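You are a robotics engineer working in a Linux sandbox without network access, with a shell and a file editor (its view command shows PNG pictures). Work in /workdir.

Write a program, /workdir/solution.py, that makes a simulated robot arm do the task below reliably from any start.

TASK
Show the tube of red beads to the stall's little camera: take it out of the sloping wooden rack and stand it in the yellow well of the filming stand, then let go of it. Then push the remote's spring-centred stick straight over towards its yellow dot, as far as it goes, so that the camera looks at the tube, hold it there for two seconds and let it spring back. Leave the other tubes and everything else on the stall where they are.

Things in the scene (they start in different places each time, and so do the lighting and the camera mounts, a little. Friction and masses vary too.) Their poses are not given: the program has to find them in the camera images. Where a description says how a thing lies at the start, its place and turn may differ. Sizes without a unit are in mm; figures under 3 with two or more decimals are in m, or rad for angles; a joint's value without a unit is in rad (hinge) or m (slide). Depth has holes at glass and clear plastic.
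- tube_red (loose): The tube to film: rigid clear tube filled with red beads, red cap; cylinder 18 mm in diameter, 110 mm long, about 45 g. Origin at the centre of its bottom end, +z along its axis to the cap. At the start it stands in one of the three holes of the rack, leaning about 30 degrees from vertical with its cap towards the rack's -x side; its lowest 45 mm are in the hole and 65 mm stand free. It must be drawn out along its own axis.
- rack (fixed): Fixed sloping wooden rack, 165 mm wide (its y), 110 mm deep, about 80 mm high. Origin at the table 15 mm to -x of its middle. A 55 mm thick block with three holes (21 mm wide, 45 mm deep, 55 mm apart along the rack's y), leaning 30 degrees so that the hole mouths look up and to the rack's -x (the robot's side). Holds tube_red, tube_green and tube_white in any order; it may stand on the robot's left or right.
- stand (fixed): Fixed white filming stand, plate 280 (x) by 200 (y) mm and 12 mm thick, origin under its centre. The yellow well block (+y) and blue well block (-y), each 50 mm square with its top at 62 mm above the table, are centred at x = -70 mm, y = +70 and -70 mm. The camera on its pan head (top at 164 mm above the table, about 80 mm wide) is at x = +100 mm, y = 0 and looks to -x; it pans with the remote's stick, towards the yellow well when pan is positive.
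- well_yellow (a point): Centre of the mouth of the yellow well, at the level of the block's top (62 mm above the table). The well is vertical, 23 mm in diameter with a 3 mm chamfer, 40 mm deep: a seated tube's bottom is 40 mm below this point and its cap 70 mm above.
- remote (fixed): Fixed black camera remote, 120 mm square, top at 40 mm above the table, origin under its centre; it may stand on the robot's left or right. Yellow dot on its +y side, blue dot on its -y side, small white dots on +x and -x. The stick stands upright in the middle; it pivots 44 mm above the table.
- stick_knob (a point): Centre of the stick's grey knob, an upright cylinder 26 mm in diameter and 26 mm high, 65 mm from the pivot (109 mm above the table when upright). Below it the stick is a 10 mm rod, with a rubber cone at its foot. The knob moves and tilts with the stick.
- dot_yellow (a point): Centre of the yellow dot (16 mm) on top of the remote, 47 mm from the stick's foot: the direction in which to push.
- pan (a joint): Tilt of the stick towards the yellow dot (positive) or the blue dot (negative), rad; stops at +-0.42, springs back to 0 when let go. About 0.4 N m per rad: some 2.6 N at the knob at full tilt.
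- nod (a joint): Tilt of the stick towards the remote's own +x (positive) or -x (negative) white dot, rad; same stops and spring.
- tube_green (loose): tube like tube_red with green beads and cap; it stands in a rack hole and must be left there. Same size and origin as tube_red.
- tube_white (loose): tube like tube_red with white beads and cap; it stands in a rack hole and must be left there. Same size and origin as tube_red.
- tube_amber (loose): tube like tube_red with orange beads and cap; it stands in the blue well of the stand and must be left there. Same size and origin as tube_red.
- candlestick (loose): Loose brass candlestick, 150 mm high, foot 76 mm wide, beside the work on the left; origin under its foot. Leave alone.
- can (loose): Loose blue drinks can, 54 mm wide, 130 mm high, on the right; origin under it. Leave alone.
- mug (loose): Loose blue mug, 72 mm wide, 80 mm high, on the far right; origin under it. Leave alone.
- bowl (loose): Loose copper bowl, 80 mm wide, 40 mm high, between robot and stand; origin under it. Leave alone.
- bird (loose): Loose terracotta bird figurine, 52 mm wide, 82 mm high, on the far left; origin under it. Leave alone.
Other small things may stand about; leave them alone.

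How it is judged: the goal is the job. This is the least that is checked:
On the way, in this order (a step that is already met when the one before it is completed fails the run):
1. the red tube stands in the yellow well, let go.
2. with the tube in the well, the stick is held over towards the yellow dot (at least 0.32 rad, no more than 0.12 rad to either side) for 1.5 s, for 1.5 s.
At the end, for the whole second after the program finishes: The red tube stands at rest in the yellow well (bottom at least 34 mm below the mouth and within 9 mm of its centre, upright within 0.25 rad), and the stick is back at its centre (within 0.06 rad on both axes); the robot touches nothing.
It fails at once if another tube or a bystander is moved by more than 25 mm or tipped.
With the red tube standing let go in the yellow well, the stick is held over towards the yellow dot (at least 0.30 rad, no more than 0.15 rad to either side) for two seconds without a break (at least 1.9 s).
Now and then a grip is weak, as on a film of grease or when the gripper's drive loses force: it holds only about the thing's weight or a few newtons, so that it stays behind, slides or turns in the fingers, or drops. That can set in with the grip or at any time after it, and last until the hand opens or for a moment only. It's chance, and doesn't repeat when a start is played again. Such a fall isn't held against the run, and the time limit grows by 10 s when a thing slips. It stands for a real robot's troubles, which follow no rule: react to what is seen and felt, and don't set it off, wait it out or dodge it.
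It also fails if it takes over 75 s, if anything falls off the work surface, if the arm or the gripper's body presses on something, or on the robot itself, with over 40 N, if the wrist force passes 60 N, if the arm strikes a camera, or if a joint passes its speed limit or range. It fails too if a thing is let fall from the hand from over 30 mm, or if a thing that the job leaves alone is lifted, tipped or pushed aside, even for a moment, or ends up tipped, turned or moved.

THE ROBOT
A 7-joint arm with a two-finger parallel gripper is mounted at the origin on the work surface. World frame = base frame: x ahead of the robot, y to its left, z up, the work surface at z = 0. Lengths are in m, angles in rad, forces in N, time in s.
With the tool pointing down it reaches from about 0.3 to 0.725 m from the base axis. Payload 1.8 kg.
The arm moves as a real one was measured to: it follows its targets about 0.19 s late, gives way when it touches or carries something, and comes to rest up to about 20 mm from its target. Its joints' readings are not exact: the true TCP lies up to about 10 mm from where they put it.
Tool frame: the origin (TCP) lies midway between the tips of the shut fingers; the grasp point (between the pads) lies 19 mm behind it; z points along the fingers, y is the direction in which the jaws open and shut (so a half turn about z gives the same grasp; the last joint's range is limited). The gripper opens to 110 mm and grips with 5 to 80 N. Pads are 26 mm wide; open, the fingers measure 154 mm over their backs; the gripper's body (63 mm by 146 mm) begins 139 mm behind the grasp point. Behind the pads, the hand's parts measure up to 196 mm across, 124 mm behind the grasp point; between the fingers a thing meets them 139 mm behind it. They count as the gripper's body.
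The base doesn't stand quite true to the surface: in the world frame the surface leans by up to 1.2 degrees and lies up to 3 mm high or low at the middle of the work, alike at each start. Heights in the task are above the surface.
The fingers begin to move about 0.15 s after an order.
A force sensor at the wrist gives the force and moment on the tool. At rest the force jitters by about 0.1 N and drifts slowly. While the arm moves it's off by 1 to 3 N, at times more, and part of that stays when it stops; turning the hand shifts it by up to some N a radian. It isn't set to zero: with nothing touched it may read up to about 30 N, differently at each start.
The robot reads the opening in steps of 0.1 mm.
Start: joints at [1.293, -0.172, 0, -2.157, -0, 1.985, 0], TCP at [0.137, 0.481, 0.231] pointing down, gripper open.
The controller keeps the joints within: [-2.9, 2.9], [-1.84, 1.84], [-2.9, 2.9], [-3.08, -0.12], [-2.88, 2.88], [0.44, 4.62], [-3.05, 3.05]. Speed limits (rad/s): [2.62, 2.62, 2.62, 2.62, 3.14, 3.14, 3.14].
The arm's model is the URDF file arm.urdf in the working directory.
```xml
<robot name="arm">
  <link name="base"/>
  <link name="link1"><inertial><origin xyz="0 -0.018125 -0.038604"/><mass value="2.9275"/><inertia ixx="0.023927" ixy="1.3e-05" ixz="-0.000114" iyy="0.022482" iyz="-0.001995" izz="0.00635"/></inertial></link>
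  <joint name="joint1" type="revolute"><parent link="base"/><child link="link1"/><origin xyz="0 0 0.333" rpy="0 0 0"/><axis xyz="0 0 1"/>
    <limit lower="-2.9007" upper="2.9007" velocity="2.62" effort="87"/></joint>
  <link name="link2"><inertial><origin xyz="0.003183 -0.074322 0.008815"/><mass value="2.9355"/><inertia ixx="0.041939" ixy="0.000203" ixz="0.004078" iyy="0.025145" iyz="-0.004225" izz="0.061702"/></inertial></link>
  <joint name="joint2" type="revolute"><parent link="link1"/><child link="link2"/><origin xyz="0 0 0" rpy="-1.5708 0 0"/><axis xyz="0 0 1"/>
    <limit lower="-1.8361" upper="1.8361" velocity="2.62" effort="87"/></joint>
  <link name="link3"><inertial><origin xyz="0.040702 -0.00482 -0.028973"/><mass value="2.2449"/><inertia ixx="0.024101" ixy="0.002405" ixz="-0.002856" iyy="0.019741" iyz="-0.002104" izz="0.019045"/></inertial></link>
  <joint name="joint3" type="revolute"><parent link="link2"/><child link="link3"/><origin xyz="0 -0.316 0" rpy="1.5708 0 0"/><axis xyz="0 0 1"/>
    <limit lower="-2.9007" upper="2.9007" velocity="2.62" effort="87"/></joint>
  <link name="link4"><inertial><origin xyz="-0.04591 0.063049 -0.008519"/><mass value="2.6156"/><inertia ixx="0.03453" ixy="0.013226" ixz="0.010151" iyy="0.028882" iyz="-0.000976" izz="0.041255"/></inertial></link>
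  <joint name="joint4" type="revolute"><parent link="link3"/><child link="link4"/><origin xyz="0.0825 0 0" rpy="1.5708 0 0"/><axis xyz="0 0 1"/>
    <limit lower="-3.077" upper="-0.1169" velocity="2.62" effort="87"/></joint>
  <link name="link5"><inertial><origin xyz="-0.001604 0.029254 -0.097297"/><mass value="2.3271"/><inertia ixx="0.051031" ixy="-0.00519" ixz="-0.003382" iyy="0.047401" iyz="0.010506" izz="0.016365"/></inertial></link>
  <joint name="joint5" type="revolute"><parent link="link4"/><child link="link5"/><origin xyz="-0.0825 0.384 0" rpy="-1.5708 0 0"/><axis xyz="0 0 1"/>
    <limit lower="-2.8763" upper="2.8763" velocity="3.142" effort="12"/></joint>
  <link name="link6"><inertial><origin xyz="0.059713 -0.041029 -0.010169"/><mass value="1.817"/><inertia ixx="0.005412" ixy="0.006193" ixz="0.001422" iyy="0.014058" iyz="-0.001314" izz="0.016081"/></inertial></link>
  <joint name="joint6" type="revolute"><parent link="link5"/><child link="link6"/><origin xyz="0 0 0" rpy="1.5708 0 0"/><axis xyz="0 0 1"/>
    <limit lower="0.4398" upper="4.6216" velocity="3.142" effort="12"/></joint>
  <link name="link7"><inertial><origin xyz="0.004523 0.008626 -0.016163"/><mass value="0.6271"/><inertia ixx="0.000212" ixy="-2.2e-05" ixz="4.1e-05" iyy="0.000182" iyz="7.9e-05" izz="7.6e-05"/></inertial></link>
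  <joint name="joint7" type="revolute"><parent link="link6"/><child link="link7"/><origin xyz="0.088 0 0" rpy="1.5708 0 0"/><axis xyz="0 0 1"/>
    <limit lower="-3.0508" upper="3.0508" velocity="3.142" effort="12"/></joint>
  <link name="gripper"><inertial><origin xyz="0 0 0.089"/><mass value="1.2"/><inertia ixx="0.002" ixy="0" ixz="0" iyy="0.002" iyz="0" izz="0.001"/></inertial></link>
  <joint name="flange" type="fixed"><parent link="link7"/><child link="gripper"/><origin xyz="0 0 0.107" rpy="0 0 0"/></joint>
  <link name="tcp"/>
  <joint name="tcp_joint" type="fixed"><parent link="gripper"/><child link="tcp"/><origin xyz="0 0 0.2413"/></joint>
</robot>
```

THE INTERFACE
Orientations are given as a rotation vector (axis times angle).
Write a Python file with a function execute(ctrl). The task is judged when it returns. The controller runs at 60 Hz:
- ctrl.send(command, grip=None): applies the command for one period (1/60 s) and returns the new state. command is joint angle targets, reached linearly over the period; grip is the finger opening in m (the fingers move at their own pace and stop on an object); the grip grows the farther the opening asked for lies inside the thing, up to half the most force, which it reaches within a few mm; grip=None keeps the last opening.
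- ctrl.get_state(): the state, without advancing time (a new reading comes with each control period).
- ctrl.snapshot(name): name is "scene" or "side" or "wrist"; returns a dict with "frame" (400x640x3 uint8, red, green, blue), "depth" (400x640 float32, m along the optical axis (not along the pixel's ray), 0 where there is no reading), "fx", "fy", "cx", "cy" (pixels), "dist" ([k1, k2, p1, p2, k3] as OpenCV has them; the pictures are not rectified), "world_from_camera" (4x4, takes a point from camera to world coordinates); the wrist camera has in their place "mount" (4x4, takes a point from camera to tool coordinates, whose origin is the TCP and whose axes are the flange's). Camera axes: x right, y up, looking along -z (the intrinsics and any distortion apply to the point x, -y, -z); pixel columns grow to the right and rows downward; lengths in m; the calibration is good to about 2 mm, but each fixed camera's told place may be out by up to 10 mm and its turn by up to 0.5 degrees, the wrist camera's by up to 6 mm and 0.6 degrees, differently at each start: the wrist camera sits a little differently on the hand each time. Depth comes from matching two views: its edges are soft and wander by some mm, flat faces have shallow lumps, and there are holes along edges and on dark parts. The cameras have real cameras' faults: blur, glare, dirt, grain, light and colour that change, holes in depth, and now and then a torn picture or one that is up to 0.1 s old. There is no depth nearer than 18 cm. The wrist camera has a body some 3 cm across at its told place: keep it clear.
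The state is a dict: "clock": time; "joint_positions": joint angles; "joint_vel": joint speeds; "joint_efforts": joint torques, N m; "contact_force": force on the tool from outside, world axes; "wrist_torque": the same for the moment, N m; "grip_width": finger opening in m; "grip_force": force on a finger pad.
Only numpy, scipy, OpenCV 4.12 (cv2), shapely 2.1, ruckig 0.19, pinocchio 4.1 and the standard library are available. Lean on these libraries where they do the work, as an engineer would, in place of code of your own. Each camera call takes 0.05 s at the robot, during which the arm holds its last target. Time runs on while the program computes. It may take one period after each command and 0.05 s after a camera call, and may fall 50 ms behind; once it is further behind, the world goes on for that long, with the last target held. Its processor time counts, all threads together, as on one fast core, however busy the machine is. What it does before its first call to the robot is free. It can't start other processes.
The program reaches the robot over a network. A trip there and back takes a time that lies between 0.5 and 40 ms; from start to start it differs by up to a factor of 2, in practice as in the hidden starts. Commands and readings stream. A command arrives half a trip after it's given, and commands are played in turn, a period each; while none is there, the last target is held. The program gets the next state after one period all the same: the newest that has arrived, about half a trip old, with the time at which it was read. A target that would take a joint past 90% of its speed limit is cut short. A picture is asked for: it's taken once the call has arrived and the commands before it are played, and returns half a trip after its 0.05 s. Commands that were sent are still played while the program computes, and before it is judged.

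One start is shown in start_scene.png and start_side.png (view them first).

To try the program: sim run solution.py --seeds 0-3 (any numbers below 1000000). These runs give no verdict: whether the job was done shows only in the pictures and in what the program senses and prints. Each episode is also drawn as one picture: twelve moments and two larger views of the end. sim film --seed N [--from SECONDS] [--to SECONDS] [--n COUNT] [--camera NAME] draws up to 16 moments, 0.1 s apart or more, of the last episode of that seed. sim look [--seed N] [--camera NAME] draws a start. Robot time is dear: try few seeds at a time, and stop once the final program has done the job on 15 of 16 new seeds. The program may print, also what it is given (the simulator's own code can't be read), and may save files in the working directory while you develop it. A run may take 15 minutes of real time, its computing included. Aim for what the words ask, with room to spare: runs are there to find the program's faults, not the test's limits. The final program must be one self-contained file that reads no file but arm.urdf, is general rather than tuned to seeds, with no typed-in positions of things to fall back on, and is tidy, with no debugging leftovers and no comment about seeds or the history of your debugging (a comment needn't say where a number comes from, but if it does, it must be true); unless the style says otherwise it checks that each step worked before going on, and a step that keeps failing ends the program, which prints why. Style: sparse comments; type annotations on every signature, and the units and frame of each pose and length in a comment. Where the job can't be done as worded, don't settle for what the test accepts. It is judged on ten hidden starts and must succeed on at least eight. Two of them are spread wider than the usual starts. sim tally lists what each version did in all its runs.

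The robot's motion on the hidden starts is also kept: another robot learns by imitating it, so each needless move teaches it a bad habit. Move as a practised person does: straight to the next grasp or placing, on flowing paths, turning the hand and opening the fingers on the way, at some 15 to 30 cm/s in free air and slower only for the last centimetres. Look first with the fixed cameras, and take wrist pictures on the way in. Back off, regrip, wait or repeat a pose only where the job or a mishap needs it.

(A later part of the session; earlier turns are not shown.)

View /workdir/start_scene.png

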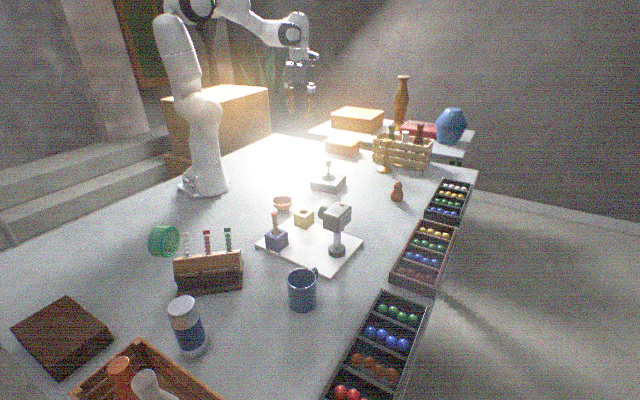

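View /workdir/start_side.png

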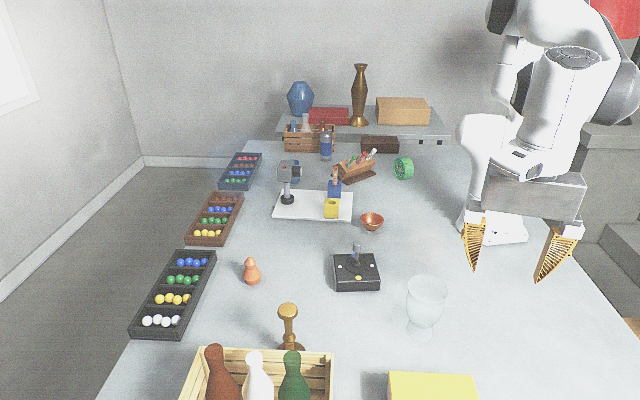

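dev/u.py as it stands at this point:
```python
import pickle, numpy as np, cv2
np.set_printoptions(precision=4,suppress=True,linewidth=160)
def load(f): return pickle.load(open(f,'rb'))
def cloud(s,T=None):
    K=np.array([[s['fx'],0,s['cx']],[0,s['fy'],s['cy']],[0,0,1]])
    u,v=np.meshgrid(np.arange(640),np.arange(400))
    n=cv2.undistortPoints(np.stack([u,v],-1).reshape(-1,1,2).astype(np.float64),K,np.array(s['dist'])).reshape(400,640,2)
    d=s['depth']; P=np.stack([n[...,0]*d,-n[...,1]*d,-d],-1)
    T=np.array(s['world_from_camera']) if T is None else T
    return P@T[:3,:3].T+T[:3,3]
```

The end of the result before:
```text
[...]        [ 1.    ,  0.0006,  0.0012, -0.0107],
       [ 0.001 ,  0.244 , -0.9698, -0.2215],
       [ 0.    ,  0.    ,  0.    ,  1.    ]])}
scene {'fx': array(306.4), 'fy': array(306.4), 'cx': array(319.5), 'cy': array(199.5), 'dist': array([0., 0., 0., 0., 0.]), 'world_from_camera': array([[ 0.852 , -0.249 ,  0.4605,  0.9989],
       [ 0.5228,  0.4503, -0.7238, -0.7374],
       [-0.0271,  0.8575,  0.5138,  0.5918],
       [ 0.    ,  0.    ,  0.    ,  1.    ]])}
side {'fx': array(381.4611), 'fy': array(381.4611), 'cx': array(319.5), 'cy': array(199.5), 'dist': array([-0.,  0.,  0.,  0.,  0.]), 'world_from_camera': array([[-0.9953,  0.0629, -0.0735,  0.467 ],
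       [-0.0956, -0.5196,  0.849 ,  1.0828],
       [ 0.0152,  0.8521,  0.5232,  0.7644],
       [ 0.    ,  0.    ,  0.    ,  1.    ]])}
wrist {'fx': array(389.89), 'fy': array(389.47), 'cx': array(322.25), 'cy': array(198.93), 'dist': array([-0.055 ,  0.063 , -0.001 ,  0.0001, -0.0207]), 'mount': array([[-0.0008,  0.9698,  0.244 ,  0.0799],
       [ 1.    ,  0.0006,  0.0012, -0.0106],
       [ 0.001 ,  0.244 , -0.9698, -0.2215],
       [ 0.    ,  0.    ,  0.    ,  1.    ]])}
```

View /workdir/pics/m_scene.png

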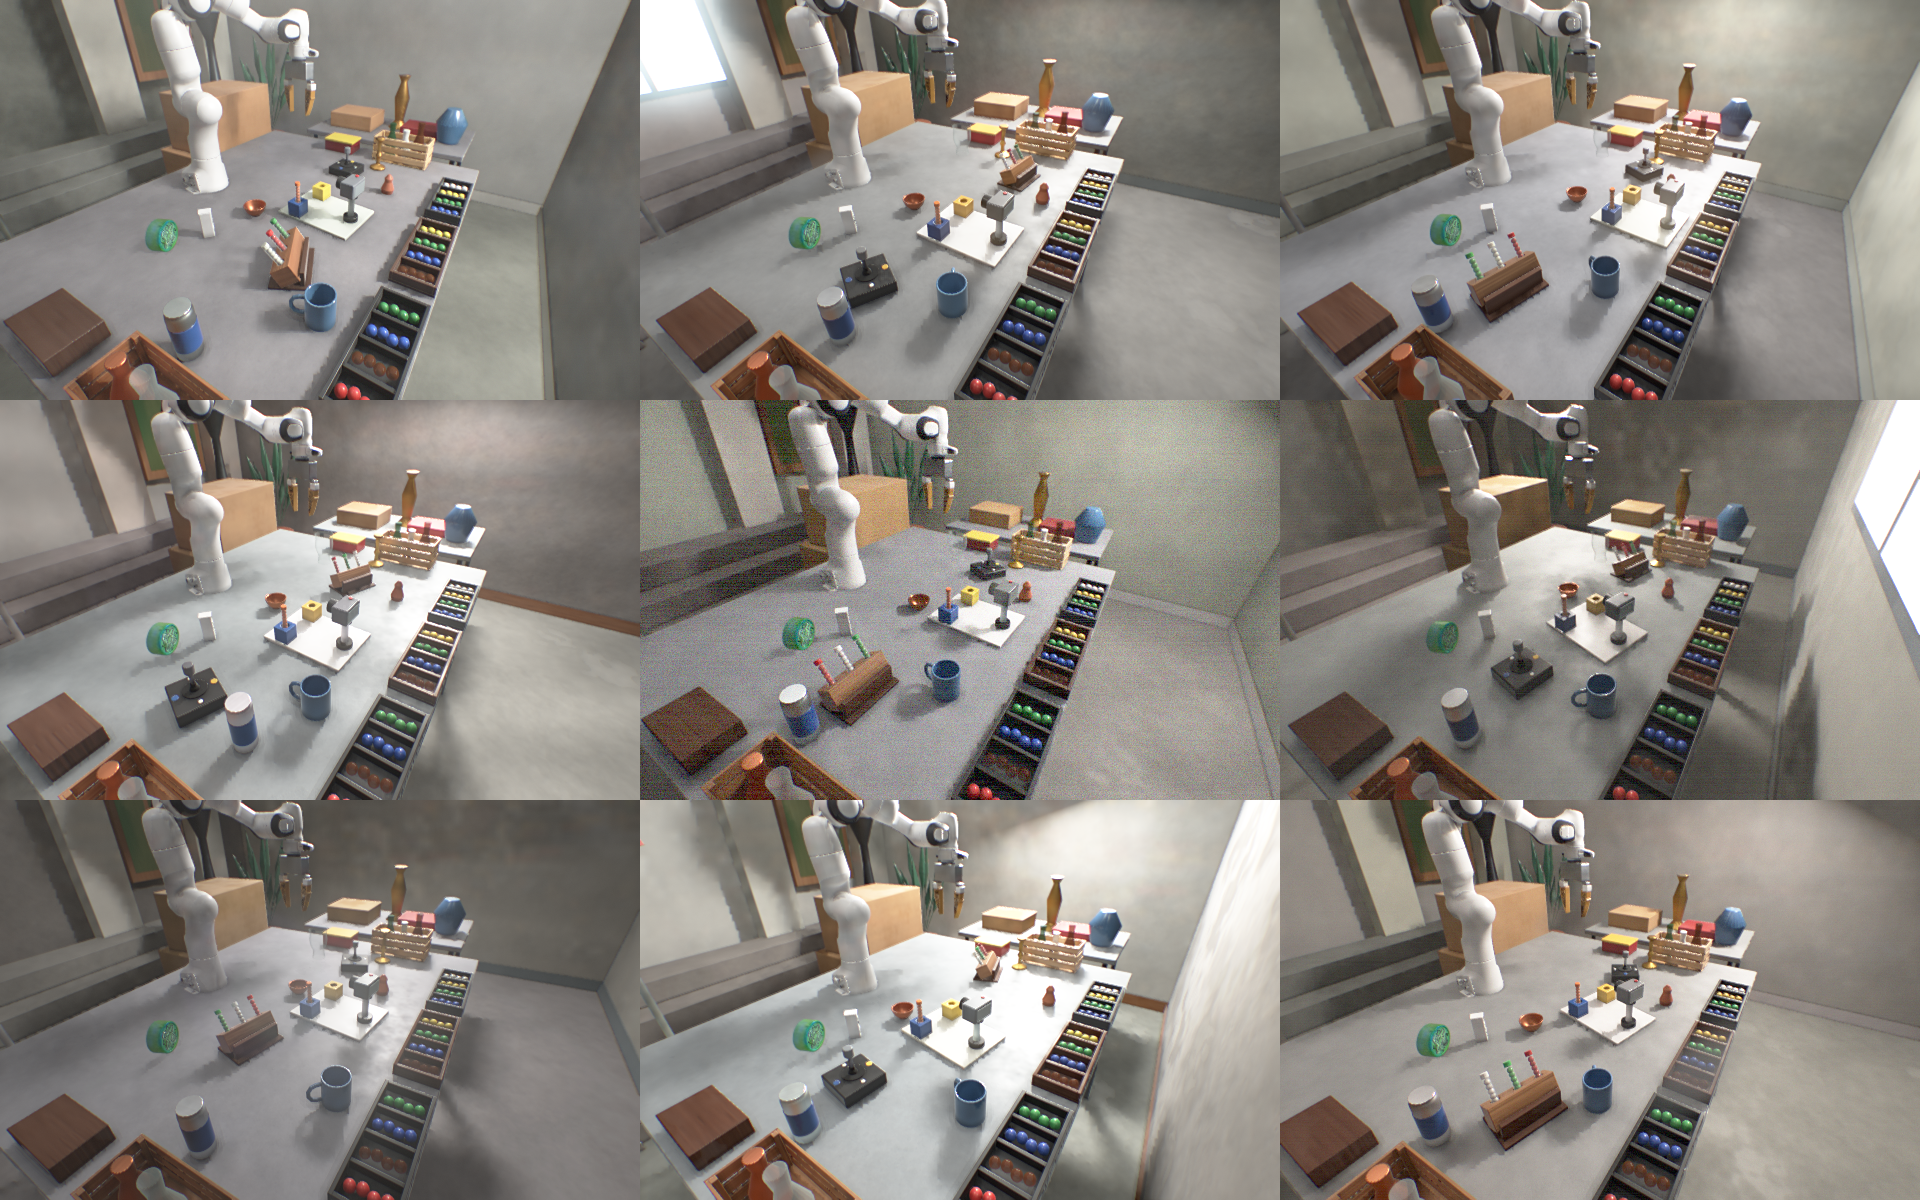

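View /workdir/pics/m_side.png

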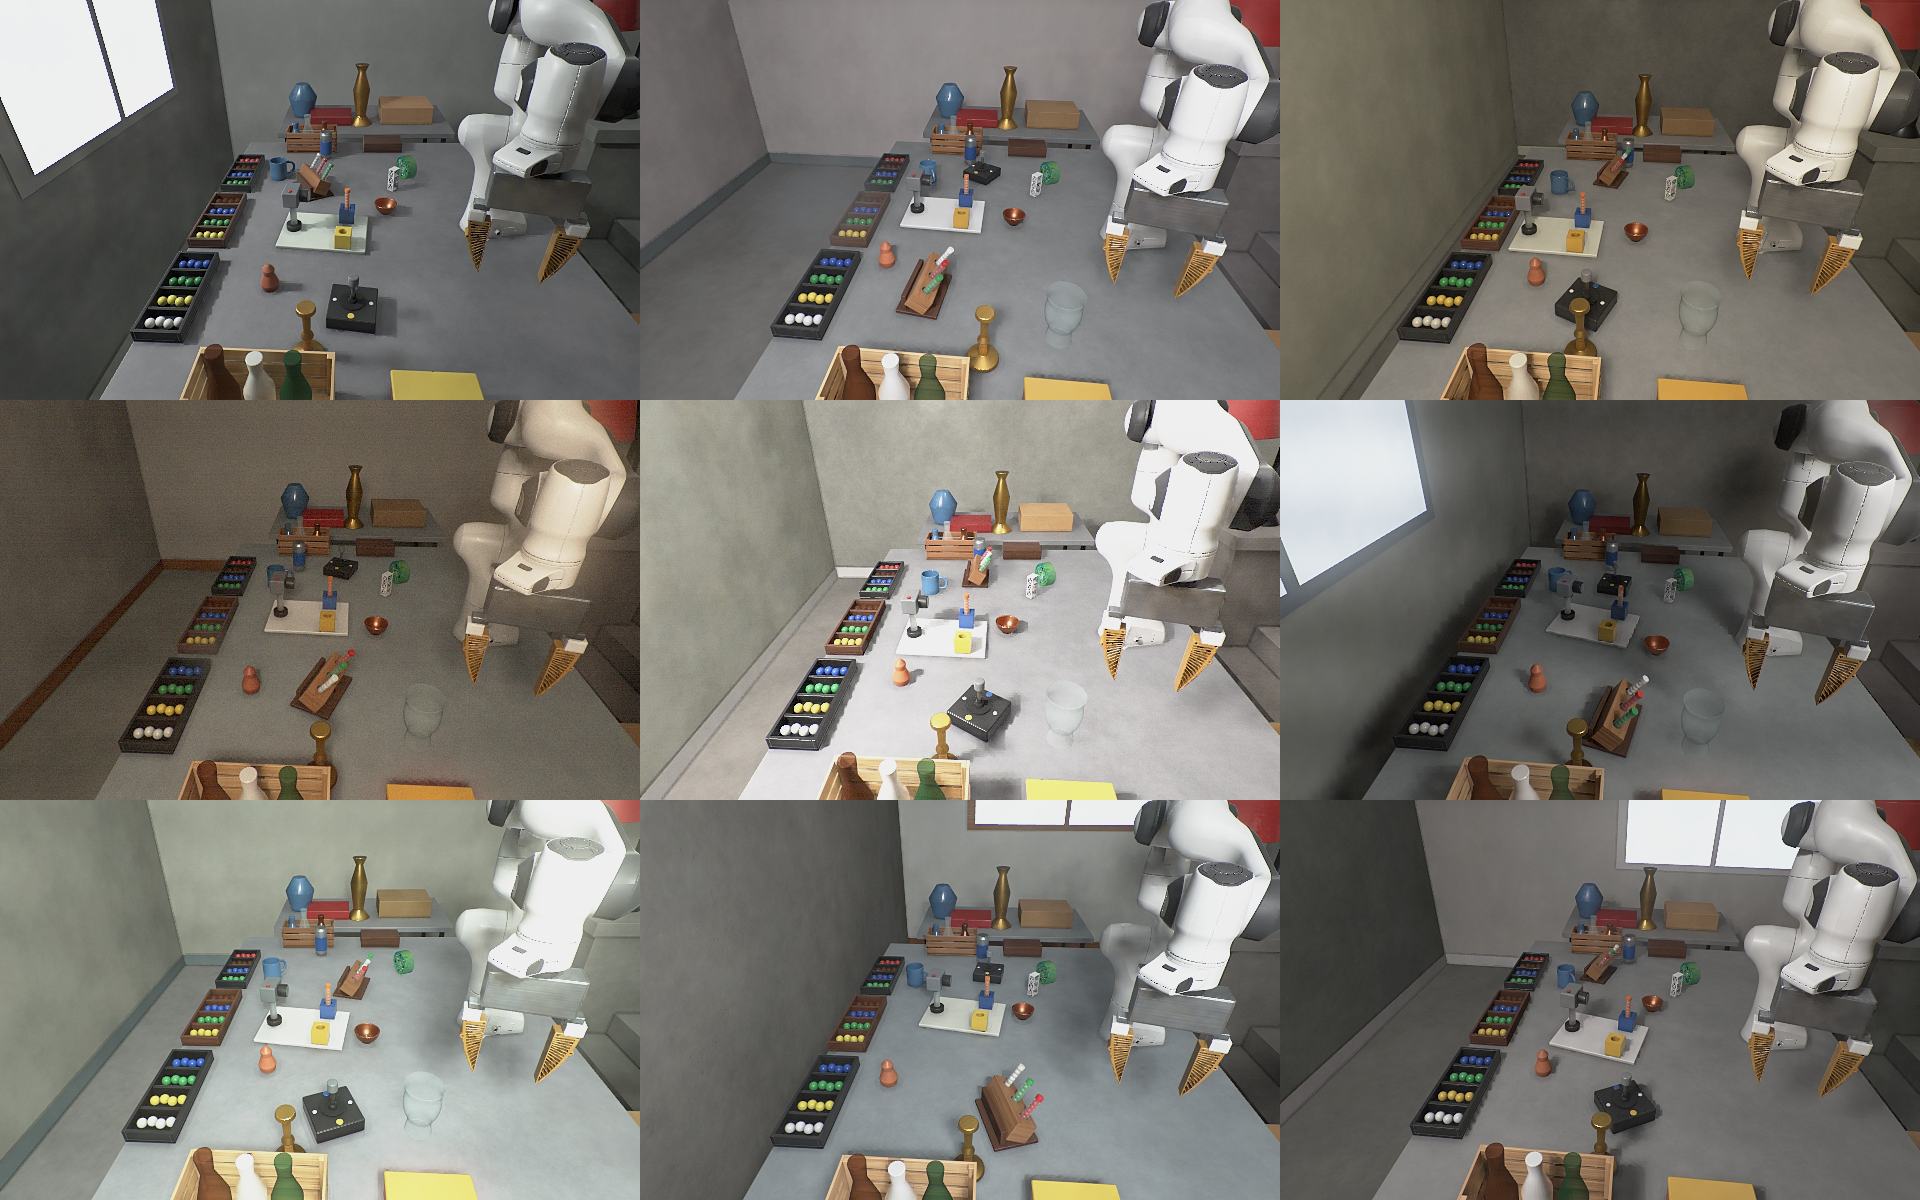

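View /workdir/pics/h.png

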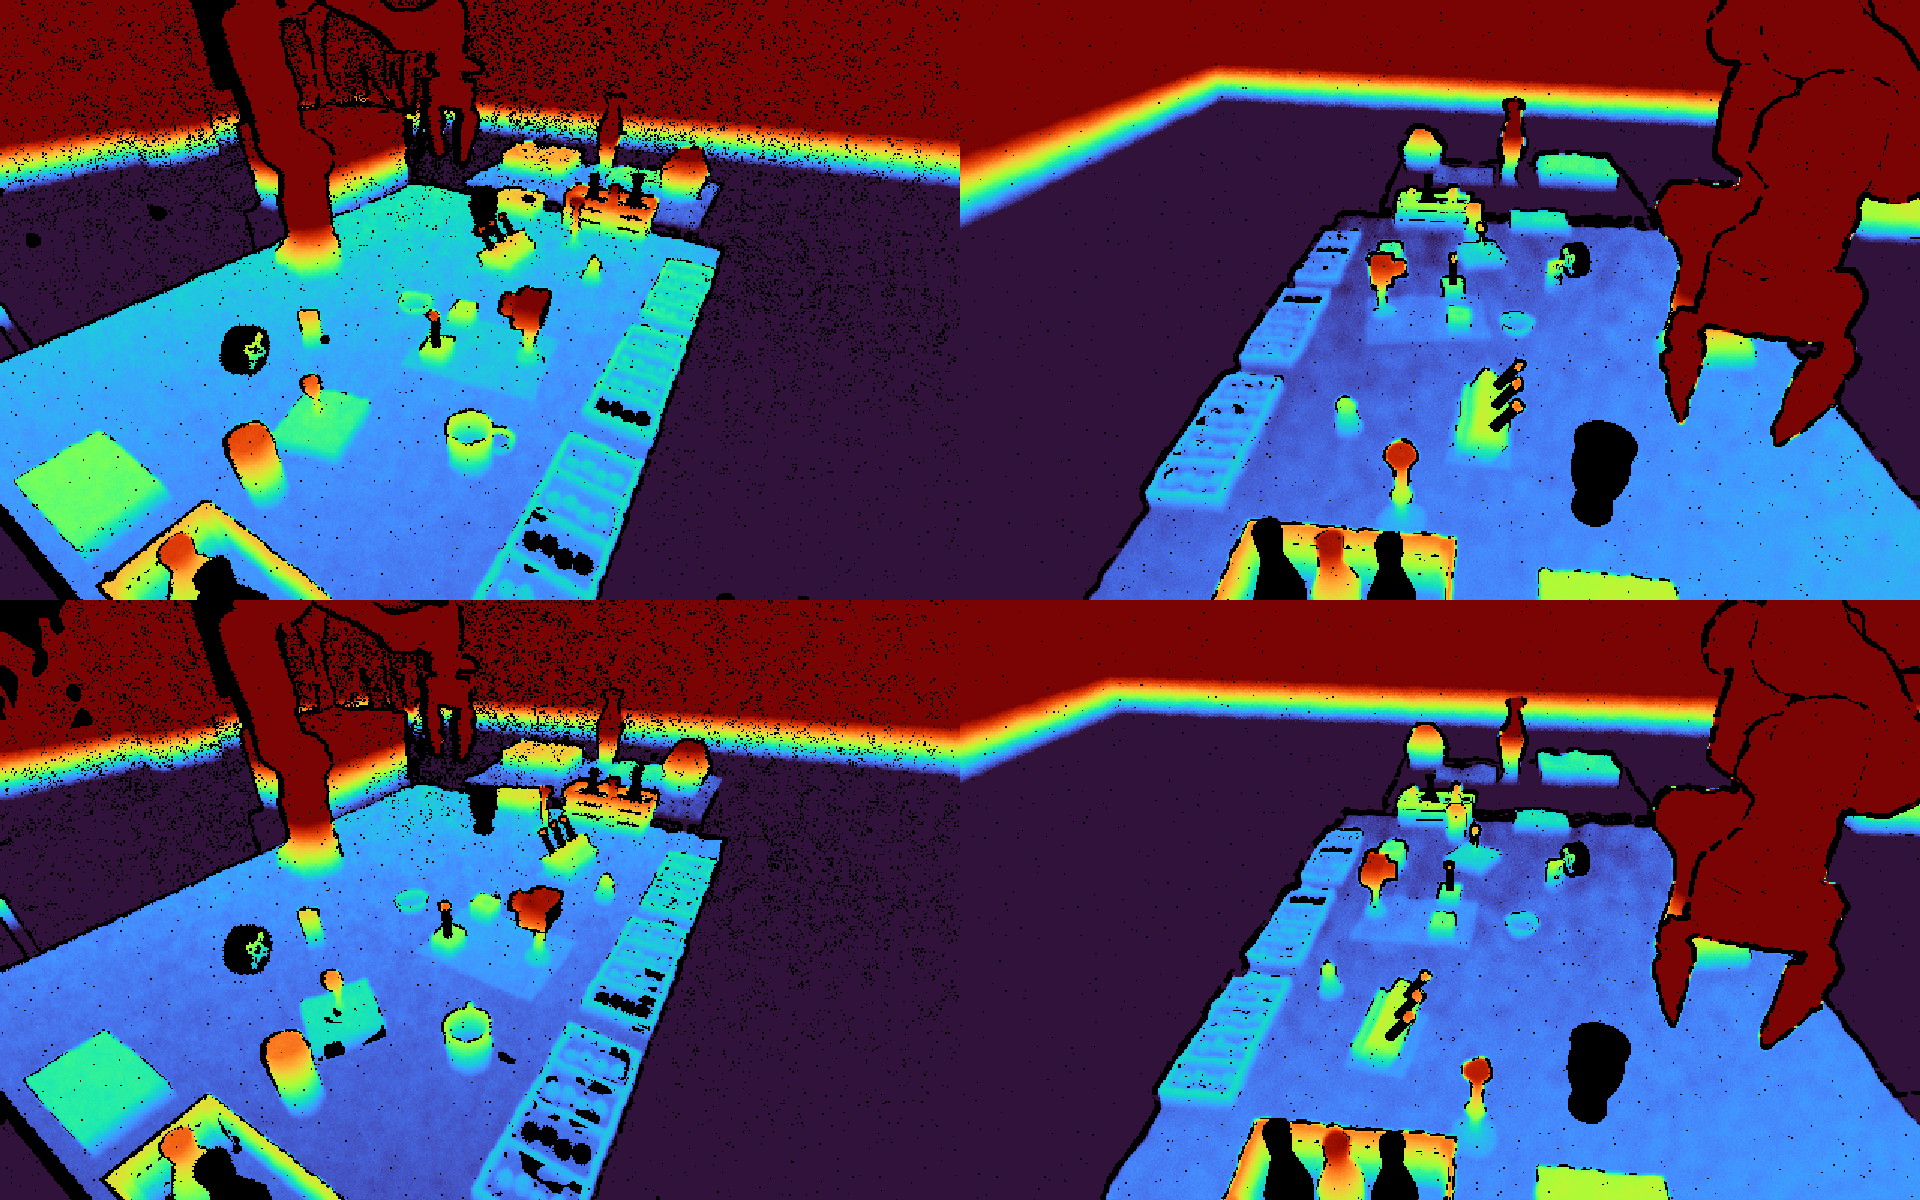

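```bash
cd /workdir; cat >> dev/u.py <<'E'
def plane(P,ok):
    m=ok&(P[...,0]>.2)&(P[...,0]<.75)&(abs(P[...,1])<.5)&(abs(P[...,2])<.035)
    Q=P[m][::5]; A=np.c_[Q[:,:2],np.ones(len(Q))]; w=np.ones(len(Q),bool)
    for t in (.012,.008,.005,.004,.004):
        c=np.linalg.lstsq(A[w],Q[w,2],rcond=None)[0]; w=abs(A@c-Q[:,2])<t
    return c
E
cat > dev/b.py <<'E'
from u import *
ims=[]
for i in range(10):
  d=load(f'data/cap{i}.pkl'); 
  im=np.zeros((350,600,3),np.uint8); hm=im.copy(); A=[];C=[]
  for n in ('scene','side'):
    s=d[n][0];P=cloud(s); ok=s['depth']>0; c=plane(P,ok); print(i,n,c,c@[.5,0,1])
    P[...,2]-=P[...,0]*c[0]+P[...,1]*c[1]+c[2]
    m=ok&(P[...,0]>.15)&(P[...,0]<.845)&(abs(P[...,1])<.595)&(P[...,2]<.2)
    A.append(P[m]);C.append(s['frame'][m][:,::-1])
  A=np.vstack(A);C=np.vstack(C);o=np.argsort(A[:,2]);A=A[o];C=C[o]
  r=((.85-A[:,0])*500).astype(int);cc=((.6-A[:,1])*500).astype(int)
  H=cv2.applyColorMap(np.clip(A[:,2]/.16*255,0,255).astype(np.uint8)[:,None],cv2.COLORMAP_TURBO)[:,0]
  im[r,cc]=C; hm[r,cc]=H
  ims.append(np.vstack([im,hm]))
cv2.imwrite('pics/top.png',np.vstack([np.hstack(ims[i:i+3]) for i in (0,3)]))
E
python3 dev/b.py
```

View /workdir/pics/top.png

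```text
0 scene [-0.0218  0.0178  0.0263] 0.015405150488779632
0 side [-0.0225  0.0148  0.0047] -0.006605462953711496
1 scene [-0.0139  0.0174  0.0071] 0.00018104270689088802
1 side [-0.0193  0.0097  0.0059] -0.003747966395148793
2 scene [-0.0142  0.0207  0.0106] 0.0034656191099918824
2 side [-0.0074  0.0159 -0.0015] -0.005187843987442546
3 scene [-0.0131  0.0097  0.003 ] -0.0035290878113905235
3 side [-0.0135  0.004   0.0163] 0.009510457102964826
4 scene [-0.0193  0.0128  0.0187] 0.009076823486770868
4 side [-0.0196  0.0154  0.0016] -0.008235174689124873
5 scene [-0.0197  0.01    0.0104] 0.0005328973498156461
5 side [-0.0149  0.0152  0.0083] 0.0008525804861304722
6 scene [-0.0119  0.0125  0.0097] 0.003789992817610645
6 side [-0.0073  0.0105  0.0092] 0.005506865954033145
7 scene [-0.0211  0.0147  0.0139] 0.0033939154878349902
7 side [-0.0159  0.0117  0.0082] 0.00024555341771729557
8 scene [-0.0111  0.006  -0.0024] -0.007937744059294862
8 side [-0.0184  0.0074  0.0149] 0.005748609653894116
9 scene [-0.0133  0.0191  0.0114] 0.004770291086291155
9 side [-0.0209  0.0185 -0.0058] -0.01621869950178745
```

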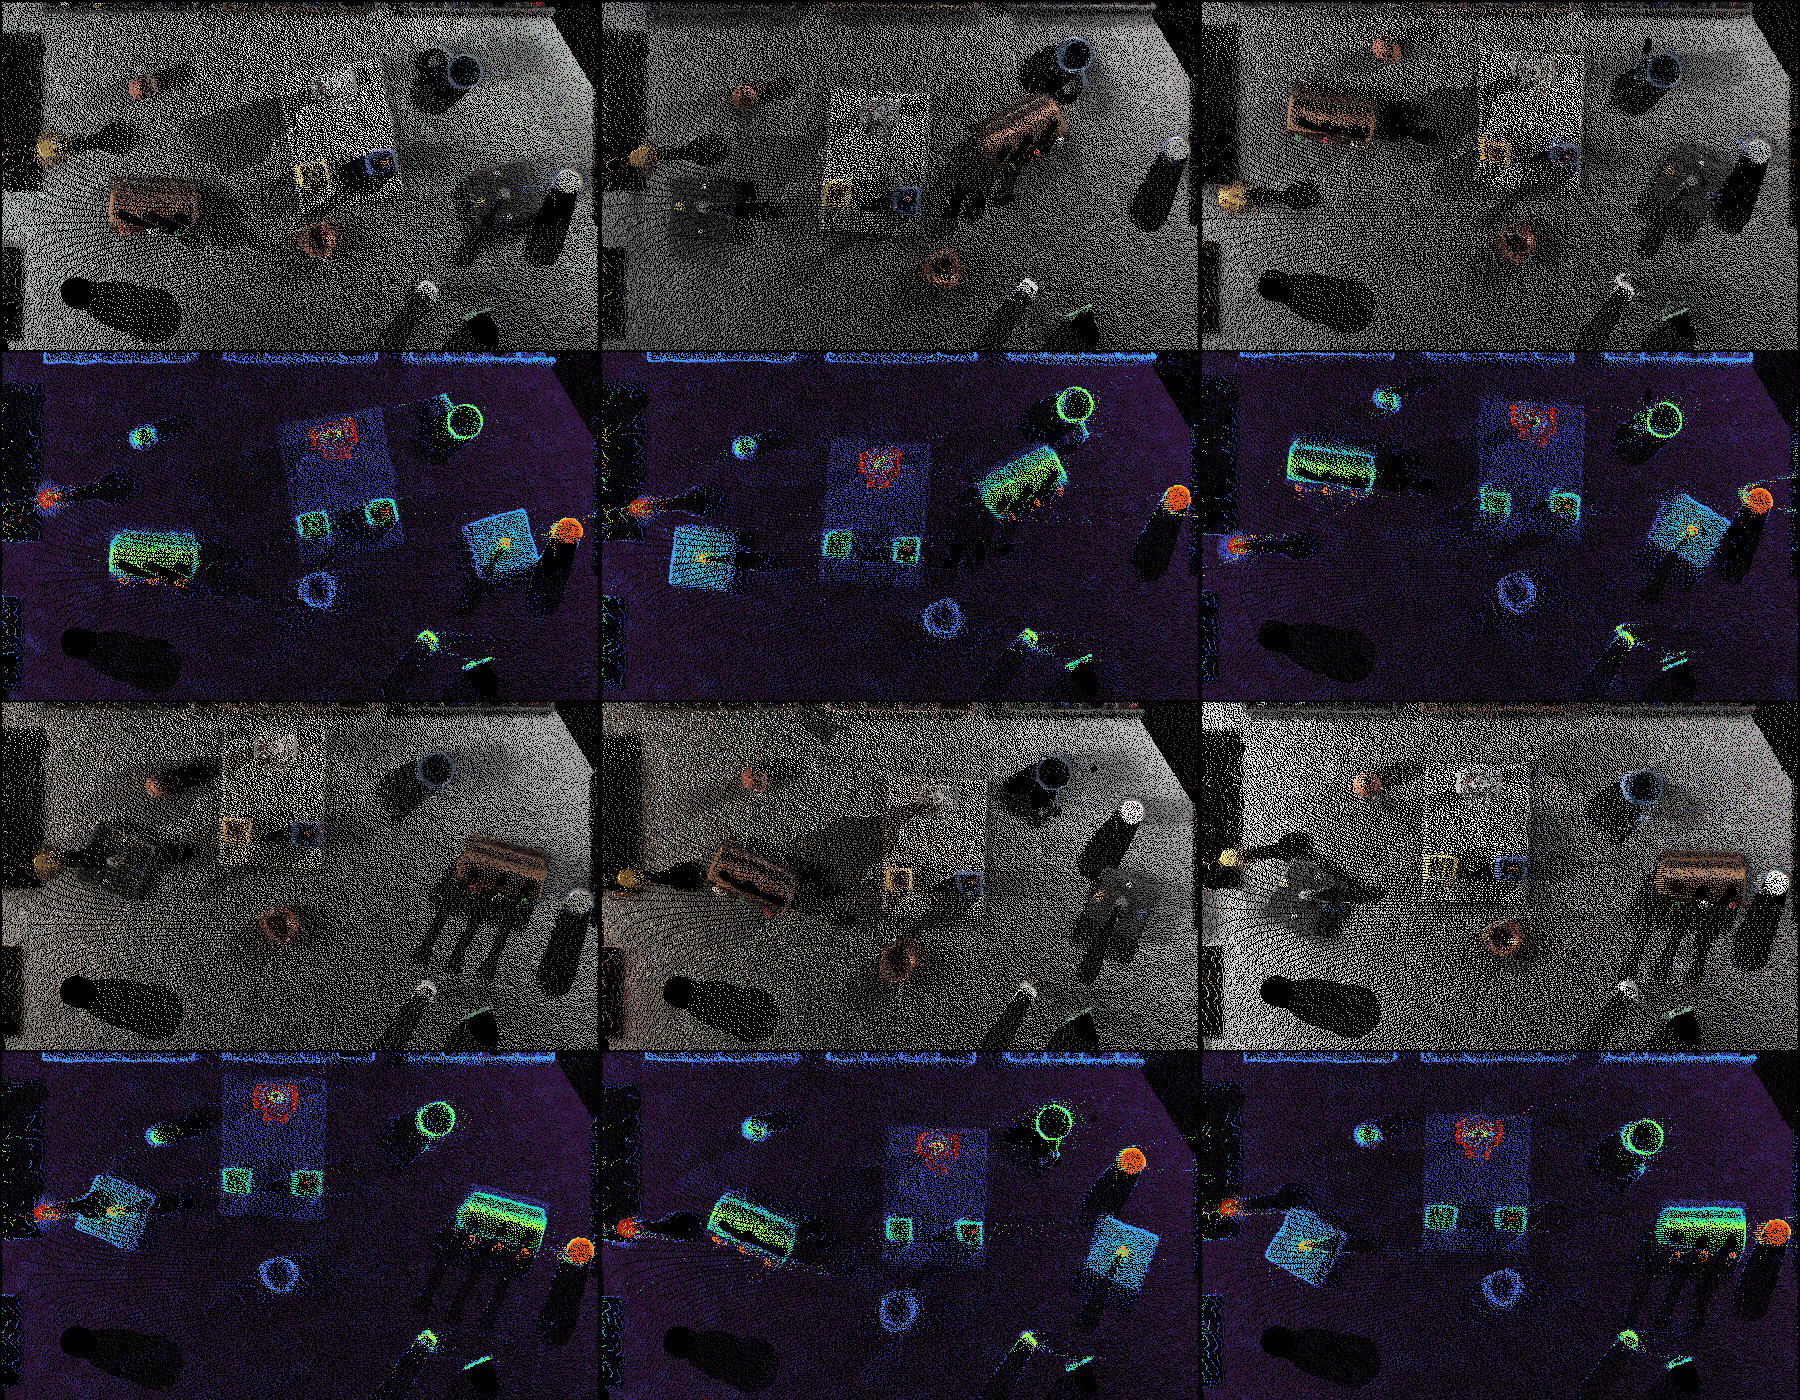

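```bash
cd /workdir; cat > dev/c.py <<'E'
from u import *
def pts(i,n):
    s=load(f'data/cap{i}.pkl')[n][0];P=cloud(s); ok=s['depth']>0; c=plane(P,ok)
    P[...,2]-=P[...,0]*c[0]+P[...,1]*c[1]+c[2]; return P[ok],s['frame'][ok][:,::-1]
def prof(i,n,c,r,lo,hi,w):
    P,C=pts(i,n); m=(np.linalg.norm(P[:,:2]-c,axis=1)<r)&(P[:,2]>lo)&(P[:,2]<hi)
    cen,sz,a=cv2.minAreaRect(P[m,:2].astype(np.float32)); a=np.radians((a+45)%90-45); print(cen,sz,np.degrees(a))
    R=np.array([[np.cos(a),-np.sin(a)],[np.sin(a),np.cos(a)]]); L=(P[:,:2]-cen)@R
    m=(abs(L[:,0])<.099)&(abs(L[:,1])<w)&(P[:,2]<.149)&(P[:,2]>-.009)
    im=np.full((480,600,3),255,np.uint8)
    for k in range(0,600,30): im[:,k]=220 if k!=300 else 120
    for k in range(0,480,30): im[k]=220 if k!=450 else 120
    for l,z,cc in zip(L[m],P[m,2],C[m]): cv2.circle(im,(int(300+l[0]*3000),int(450-z*3000)),1,tuple(int(x) for x in cc),-1)
    return im
g=lambda u,v:np.array([.85-v/500,.6-u/500])
a=[prof(0,'side',g(155,205),.11,.03,.09,.075),prof(2,'side',g(130,115),.11,.03,.09,.075),prof(5,'scene',g(500,178),.1,.03,.09,.075),
prof(1,'scene',g(422,130),.1,.03,.09,.075),prof(1,'side',g(103,208),.09,.025,.05,.05),prof(4,'scene',g(522,202),.09,.025,.05,.05)]
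cv2.imwrite('pics/p.png',np.vstack([np.hstack(a[:3]),np.hstack(a[3:])]))
ims=[load(f'data/cap{i}.pkl')['wrist'][0]['frame'][...,::-1] for i in range(8)]
d=load('data/cap0.pkl')['wrist'][0]['depth']; c=cv2.applyColorMap(np.clip((d-.17)/.1*255,0,255).astype(np.uint8),cv2.COLORMAP_TURBO);c[d==0]=0; ims.append(c)
cv2.imwrite('pics/w.png',np.vstack([np.hstack(ims[i:i+3]) for i in (0,3,6)]))
E
python3 dev/c.py
```

View /workdir/pics/p.png

View /workdir/pics/w.png

```text
(0.4222816228866577, 0.28352245688438416) (0.19950197637081146, 0.11675887554883957) -3.0123443603515625
(0.6179462671279907, 0.32825547456741333) (0.1923062950372696, 0.10259908437728882) -6.878631591796876
(0.48061782121658325, -0.39616674184799194) (0.19065344333648682, 0.11400096118450165) -1.896202087402344
(0.571540892124176, -0.2461923211812973) (0.1146928146481514, 0.18215417861938477) 27.060007095336914
(0.4437660574913025, 0.38189223408699036) (0.14795123040676117, 0.14531752467155457) -7.517448425292969
(0.43770235776901245, -0.43978336453437805) (0.12217554450035095, 0.14187315106391907) -22.29486846923828
```

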